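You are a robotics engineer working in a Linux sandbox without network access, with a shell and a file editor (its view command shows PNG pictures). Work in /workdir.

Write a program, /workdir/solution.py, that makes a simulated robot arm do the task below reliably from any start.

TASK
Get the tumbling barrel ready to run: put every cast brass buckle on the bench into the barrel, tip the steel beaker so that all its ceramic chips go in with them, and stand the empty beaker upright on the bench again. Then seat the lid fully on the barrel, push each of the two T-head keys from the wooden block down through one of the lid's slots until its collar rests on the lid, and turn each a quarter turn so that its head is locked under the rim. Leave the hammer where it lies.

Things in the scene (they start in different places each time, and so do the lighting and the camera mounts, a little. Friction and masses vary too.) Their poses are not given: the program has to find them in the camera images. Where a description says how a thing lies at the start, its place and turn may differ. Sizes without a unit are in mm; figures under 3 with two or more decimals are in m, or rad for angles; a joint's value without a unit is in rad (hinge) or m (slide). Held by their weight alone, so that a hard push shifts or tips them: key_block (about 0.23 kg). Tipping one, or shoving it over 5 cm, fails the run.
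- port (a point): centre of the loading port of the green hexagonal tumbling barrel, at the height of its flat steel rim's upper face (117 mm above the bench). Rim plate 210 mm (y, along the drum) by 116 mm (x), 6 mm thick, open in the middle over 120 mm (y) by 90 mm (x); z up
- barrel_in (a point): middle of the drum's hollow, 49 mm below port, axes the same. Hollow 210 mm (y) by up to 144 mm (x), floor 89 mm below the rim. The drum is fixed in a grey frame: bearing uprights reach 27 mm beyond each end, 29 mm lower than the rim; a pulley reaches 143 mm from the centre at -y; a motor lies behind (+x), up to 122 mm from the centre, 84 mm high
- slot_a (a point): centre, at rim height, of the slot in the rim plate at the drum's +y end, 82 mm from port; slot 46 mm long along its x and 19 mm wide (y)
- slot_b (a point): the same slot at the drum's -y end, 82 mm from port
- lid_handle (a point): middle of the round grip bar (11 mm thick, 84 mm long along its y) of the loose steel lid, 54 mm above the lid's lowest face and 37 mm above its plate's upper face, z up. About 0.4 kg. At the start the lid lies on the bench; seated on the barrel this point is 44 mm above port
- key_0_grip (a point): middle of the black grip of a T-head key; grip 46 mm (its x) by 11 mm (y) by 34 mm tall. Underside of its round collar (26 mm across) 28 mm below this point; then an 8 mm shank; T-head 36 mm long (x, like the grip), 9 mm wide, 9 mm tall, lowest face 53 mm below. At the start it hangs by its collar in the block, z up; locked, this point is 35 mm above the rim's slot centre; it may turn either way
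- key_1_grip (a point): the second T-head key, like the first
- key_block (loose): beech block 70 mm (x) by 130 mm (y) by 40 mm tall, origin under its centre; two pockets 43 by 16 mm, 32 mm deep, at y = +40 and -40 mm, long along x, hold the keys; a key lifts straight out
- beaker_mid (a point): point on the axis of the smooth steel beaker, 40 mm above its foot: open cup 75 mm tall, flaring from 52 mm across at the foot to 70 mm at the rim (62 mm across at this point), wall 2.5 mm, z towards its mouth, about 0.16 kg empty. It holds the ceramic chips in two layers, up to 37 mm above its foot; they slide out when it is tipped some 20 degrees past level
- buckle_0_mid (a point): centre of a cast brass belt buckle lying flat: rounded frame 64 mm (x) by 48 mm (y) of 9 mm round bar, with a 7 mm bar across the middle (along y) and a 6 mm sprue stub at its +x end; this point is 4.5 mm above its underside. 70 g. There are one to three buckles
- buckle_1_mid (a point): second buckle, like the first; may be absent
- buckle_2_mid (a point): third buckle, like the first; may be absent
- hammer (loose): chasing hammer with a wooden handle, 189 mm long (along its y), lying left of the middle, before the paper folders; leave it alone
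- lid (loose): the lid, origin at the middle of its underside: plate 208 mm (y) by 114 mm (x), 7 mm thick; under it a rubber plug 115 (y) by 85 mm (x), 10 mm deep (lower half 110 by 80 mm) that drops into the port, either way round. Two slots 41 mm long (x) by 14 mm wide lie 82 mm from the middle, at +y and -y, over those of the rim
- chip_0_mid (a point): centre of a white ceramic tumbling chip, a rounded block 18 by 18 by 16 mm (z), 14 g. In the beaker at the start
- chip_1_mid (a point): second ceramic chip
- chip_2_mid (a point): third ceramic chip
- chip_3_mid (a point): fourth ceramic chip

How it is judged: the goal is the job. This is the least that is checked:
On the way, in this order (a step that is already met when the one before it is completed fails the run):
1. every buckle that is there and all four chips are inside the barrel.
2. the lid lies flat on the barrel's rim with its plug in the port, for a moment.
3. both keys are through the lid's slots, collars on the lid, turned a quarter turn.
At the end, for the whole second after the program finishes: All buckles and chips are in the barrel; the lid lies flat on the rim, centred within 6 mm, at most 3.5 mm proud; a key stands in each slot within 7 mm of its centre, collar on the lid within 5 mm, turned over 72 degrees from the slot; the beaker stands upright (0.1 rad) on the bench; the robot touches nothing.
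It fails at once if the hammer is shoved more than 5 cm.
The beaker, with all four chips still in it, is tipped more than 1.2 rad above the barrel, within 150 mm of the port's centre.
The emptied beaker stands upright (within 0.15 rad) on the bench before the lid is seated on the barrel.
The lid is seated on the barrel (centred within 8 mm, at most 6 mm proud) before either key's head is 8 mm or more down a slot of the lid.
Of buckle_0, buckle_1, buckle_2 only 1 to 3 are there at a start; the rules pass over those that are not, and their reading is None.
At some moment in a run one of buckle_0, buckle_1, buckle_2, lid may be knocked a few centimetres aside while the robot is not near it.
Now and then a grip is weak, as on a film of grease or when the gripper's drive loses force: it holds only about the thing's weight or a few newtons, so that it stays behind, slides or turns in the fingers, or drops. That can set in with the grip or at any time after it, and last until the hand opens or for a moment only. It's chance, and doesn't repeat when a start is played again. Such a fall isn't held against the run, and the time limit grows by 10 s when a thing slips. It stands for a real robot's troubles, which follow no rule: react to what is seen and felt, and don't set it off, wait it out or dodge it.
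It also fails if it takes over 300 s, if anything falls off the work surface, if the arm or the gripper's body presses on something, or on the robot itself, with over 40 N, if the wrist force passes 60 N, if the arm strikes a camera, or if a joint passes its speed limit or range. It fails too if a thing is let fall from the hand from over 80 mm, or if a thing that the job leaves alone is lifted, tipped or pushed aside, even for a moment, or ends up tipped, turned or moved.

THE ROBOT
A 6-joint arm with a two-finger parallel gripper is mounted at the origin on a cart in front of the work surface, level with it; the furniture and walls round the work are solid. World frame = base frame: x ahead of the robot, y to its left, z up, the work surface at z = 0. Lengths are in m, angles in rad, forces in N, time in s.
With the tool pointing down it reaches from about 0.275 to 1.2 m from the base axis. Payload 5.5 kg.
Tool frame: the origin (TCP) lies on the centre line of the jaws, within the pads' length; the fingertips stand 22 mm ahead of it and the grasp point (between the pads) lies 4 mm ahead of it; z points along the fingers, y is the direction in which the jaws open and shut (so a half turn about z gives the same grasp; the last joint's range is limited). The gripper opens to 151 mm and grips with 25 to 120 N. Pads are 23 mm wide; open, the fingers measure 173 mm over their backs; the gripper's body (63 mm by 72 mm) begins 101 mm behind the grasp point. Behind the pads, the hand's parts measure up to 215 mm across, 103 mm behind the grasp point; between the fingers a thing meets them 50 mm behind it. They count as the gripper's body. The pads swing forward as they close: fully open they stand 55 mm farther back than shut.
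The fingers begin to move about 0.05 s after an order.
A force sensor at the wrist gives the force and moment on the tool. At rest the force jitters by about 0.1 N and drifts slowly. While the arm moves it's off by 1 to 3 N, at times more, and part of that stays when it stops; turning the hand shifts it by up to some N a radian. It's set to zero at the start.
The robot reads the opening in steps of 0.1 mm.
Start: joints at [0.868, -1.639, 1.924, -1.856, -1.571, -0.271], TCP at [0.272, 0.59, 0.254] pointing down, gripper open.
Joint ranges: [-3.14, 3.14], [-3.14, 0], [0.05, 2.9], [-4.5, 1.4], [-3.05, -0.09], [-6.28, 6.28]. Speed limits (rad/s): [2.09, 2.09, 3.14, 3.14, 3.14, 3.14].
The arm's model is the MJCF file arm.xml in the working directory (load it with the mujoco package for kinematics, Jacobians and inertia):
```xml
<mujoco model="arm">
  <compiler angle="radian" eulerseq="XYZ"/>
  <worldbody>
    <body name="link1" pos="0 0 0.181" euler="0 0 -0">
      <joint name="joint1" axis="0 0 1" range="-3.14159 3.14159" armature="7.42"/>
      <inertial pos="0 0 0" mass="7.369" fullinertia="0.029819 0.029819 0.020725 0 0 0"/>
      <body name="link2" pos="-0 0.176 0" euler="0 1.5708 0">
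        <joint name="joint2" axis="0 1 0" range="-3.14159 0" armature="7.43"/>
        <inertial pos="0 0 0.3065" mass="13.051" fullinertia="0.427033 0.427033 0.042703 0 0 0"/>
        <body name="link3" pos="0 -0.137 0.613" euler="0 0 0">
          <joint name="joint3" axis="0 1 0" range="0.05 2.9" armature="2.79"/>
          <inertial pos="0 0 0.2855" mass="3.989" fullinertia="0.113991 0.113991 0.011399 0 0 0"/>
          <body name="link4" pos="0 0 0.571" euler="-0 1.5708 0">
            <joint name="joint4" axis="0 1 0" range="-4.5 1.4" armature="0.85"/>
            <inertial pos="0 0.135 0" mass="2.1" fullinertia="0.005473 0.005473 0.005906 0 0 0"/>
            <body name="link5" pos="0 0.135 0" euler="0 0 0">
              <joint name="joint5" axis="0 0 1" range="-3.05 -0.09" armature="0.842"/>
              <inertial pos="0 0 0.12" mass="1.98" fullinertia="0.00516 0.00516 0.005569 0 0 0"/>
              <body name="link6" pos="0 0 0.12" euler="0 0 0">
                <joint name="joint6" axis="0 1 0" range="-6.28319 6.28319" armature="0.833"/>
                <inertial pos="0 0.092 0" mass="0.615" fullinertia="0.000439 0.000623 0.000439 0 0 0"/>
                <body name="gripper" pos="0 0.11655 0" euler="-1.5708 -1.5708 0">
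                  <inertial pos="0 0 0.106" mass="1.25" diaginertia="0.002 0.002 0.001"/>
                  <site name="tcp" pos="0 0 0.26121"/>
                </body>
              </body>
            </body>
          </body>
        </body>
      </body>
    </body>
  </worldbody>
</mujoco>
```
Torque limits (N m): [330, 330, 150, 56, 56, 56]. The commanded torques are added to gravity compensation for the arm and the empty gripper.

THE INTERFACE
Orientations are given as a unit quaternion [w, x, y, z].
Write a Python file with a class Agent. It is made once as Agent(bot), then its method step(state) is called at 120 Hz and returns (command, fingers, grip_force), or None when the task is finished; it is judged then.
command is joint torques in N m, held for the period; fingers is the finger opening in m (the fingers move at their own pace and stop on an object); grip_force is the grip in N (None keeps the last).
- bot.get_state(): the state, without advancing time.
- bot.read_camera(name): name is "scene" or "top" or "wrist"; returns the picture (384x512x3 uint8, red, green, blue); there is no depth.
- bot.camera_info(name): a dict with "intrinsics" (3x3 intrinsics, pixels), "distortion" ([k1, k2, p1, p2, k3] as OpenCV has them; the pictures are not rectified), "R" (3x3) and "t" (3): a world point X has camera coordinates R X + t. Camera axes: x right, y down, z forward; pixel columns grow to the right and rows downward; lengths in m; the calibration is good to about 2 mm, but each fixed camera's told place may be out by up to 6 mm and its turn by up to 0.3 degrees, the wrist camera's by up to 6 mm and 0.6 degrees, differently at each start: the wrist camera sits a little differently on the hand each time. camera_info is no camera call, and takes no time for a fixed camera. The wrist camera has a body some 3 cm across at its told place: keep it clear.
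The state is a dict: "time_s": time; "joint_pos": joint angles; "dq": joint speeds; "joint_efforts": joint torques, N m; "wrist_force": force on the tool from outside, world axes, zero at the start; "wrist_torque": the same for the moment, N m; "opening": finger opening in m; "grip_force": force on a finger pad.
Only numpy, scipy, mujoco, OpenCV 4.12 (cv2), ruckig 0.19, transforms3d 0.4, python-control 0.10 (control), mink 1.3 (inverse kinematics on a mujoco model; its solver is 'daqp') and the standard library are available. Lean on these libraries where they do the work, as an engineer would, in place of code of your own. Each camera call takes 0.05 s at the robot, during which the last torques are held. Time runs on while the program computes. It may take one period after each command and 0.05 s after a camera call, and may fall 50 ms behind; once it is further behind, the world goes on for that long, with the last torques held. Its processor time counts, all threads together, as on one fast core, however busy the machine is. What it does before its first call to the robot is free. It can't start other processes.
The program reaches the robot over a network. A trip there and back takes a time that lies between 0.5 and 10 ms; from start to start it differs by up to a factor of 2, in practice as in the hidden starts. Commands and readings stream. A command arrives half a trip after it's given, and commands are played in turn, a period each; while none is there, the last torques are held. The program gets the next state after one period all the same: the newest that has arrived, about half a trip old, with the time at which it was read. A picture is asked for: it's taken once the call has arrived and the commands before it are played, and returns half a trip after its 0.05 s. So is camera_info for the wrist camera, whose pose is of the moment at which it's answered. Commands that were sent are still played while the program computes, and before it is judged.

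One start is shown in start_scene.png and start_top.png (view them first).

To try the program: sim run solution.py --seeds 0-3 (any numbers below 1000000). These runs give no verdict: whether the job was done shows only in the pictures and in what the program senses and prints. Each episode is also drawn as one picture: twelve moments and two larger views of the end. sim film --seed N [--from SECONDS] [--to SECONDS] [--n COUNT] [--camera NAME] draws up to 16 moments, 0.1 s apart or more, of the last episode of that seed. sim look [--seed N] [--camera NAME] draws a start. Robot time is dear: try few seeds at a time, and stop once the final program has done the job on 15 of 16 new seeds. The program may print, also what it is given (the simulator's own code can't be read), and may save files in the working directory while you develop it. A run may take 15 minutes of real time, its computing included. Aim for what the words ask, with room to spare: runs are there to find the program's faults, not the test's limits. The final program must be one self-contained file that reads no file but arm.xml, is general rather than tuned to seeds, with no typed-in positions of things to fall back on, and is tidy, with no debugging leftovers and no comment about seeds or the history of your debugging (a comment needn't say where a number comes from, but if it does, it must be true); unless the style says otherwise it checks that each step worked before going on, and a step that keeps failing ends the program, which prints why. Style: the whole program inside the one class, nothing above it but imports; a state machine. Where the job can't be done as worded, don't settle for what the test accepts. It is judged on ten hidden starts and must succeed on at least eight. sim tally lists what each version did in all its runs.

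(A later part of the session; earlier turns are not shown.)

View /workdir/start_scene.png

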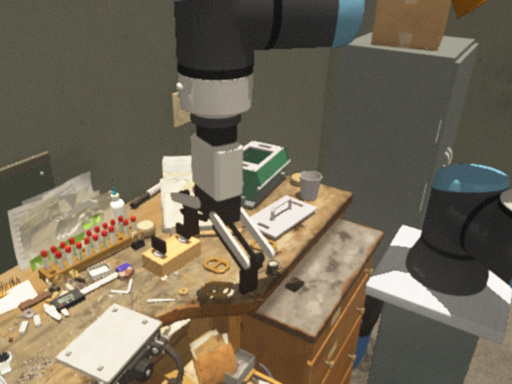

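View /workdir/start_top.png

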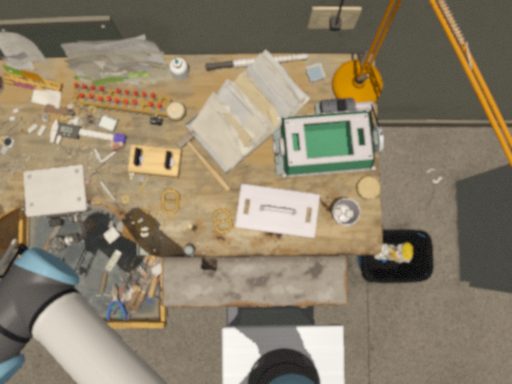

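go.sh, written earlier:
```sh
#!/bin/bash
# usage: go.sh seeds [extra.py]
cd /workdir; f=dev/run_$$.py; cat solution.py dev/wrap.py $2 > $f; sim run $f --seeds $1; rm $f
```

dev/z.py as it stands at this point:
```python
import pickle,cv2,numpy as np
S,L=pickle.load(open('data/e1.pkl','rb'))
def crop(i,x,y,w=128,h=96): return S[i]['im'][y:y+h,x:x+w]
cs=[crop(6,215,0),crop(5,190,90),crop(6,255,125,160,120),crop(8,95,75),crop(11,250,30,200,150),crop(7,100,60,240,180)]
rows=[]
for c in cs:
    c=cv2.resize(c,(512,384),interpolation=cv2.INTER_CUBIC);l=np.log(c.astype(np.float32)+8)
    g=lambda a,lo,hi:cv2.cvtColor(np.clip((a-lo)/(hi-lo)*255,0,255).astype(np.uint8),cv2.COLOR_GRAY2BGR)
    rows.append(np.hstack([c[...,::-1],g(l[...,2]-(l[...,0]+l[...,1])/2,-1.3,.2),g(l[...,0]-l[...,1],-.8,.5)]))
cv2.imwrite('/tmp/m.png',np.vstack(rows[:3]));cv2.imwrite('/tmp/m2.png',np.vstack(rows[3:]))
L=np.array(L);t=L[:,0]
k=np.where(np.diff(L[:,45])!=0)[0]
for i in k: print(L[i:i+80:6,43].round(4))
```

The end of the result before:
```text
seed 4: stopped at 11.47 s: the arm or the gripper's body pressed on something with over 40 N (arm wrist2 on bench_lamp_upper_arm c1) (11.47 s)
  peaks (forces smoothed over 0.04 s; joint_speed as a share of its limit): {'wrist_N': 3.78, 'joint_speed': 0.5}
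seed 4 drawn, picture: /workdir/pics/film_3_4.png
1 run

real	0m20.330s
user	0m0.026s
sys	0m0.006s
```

```bash
cd /workdir; cat > dev/x_lamp.py <<'E'
def first(s):
    yield from s.picture('top'); yield from s.picture('scene')
    pi=np.pi
    yield from s.move([.5,.2,.4,-pi/2,0,0])
    for P in [[.5,.2,.45,-pi/2,-1.35,0],[.45,.25,.6,-pi/2,-1.35,pi],[.7,.25,.6,-pi/2,-1.35,pi],[.55,.25,.35,-pi/2,-1.35,pi]]:
        yield from s.move(P); yield from s.picture('wrist')
    yield from s.picture('scene')
Agent.first=lambda s:first.__get__(s)
E
dev/go.sh 4 dev/x_lamp.py; cat > dev/show.py <<'E'
import sys,glob,pickle,cv2,numpy as np,os
f=sorted(glob.glob('data/r_*%s*.pkl'%(sys.argv[1] if len(sys.argv)>1 and sys.argv[1]!='-' else '')),key=os.path.getmtime)[-1]
D=pickle.load(open(f,'rb'))
V=D['views']
if len(sys.argv)>2:
    a,b=map(float,sys.argv[2].split('-'));V=[v for v in V if a<=v['t']<=b]
ims=[]
for v in V:
    im=v['image'][...,::-1].copy();cv2.putText(im,'%.1f %s'%(v['t'],v['st']),(5,375),0,.6,(0,255,255),2);ims.append(im)
ims+=[i[...,::-1] for i in D['end'][:2]]
n=4 if len(ims)<=16 else 6
while len(ims)%n: ims.append(ims[0]*0)
m=np.vstack([np.hstack(ims[i:i+n]) for i in range(0,len(ims),n)])
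if n==6:m=cv2.resize(m,None,fx=2/3,fy=2/3,interpolation=cv2.INTER_AREA)
cv2.imwrite('/tmp/m.png',m);print(f)
E
python dev/show.py
```

View /tmp/m.png

```text
seed 4: ran (11.76 s)
  peaks (forces smoothed over 0.04 s; joint_speed as a share of its limit): {'wrist_N': 2.26, 'joint_speed': 0.51}
  printed:
    DONE
    id 083005_8328 first@0
seed 4 drawn, picture: /workdir/pics/film_4_4.png
1 run
data/r_083005_8328.pkl
```

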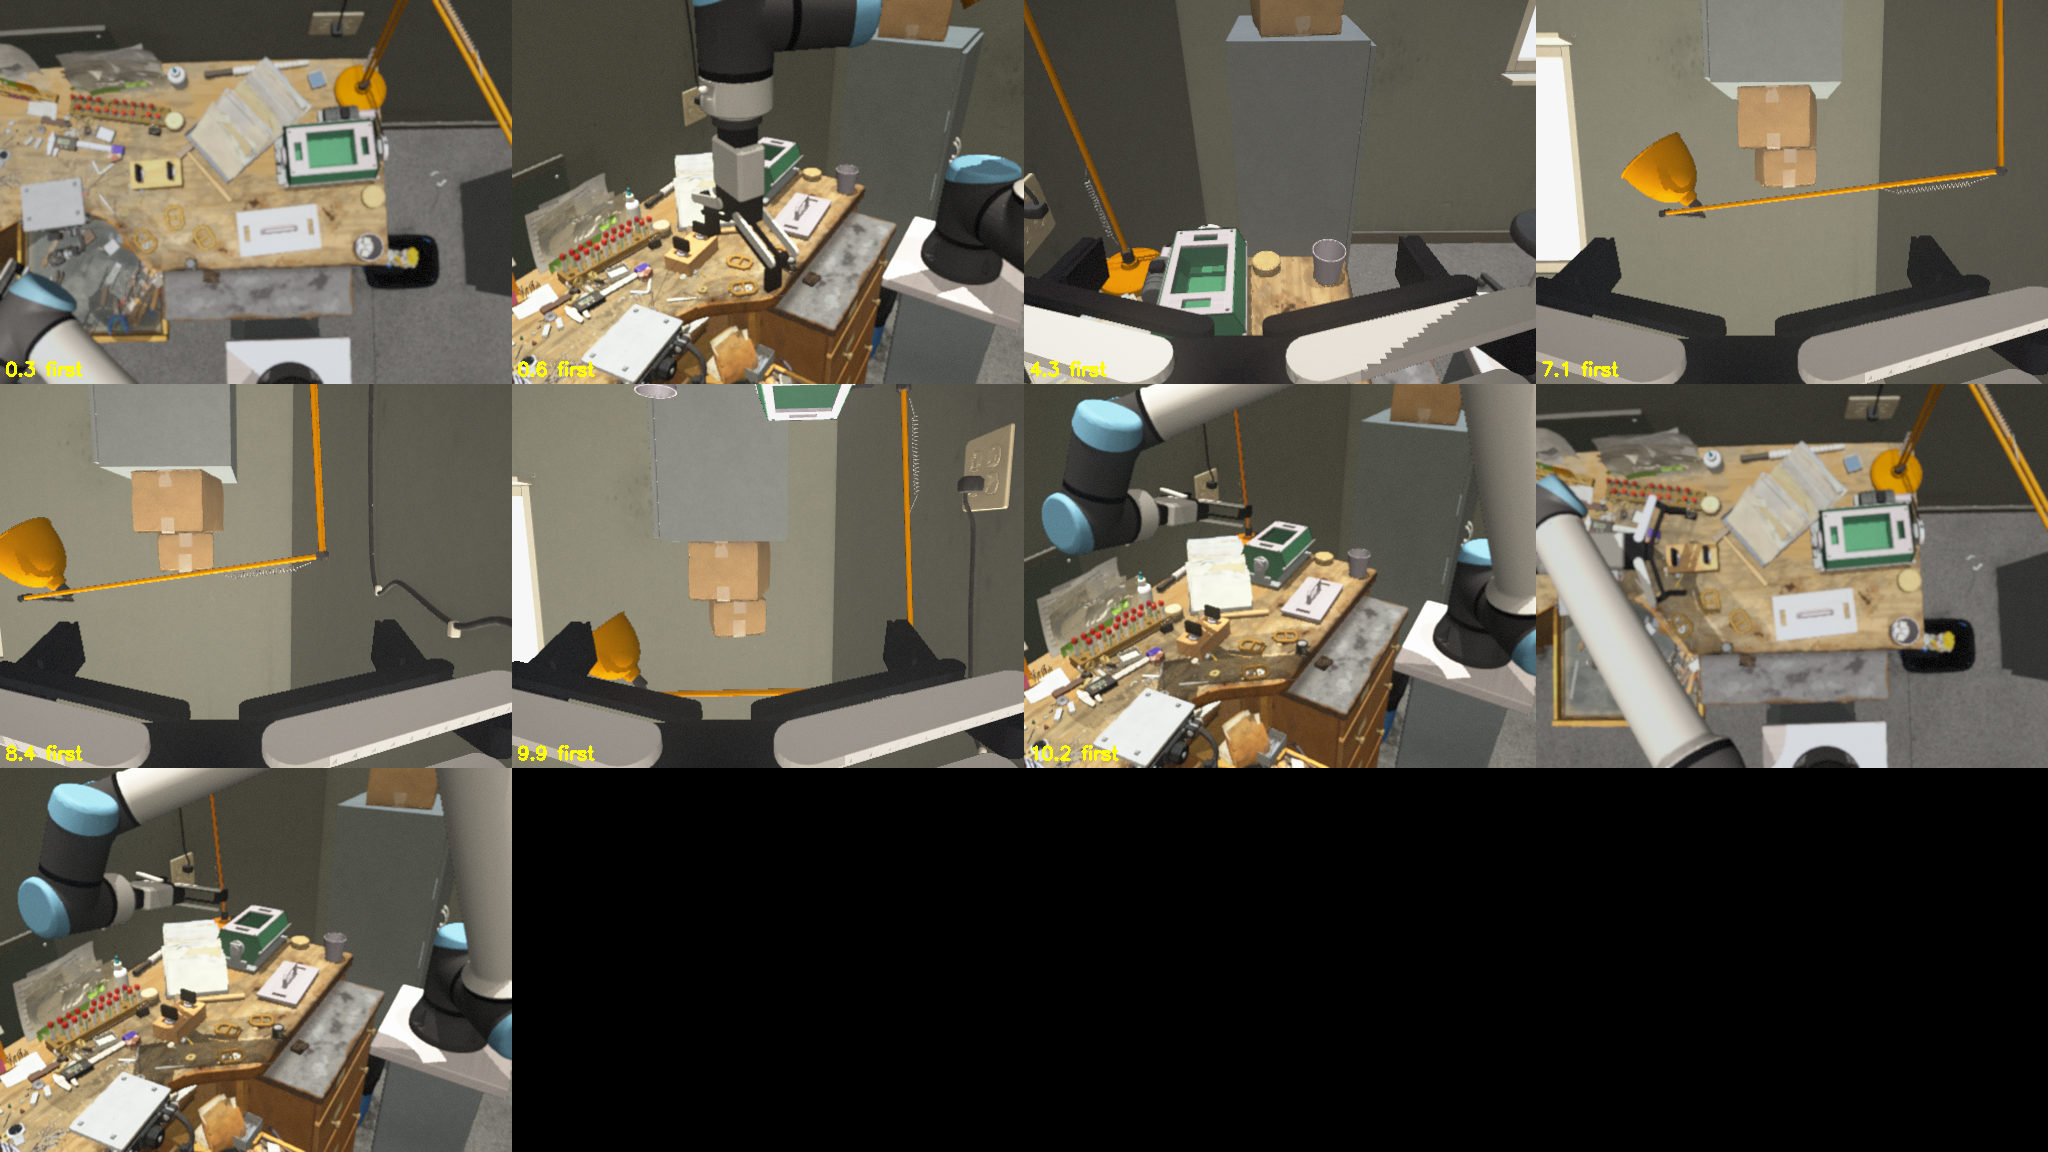

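```bash
cd /workdir; python - <<'E'
import pickle,numpy as np
D=pickle.load(open('data/r_083005_8328.pkl','rb'));V=D['views']
def tri(*o):
    A=0;b=0
    for i,u,v in o:
        T=np.linalg.inv(V[i]['told']);d=T[:3,:3]@np.linalg.solve(V[i]['matrix'],[u,v,1]);d/=np.linalg.norm(d);P=np.eye(3)-np.outer(d,d);A=A+P;b=b+P@T[:3,3]
    return np.linalg.solve(A,b).round(3)
print('elbow',tri((3,465,171),(4,322,170)));print('end',tri((3,127,213),(4,22,214)));print('shade low',tri((3,141,133),(4,48,134)))
E
```

```text
elbow [ 0.832 -0.195  0.599]
end [ 0.161 -0.419  0.719]
shade low [ 0.16  -0.565  0.529]
```

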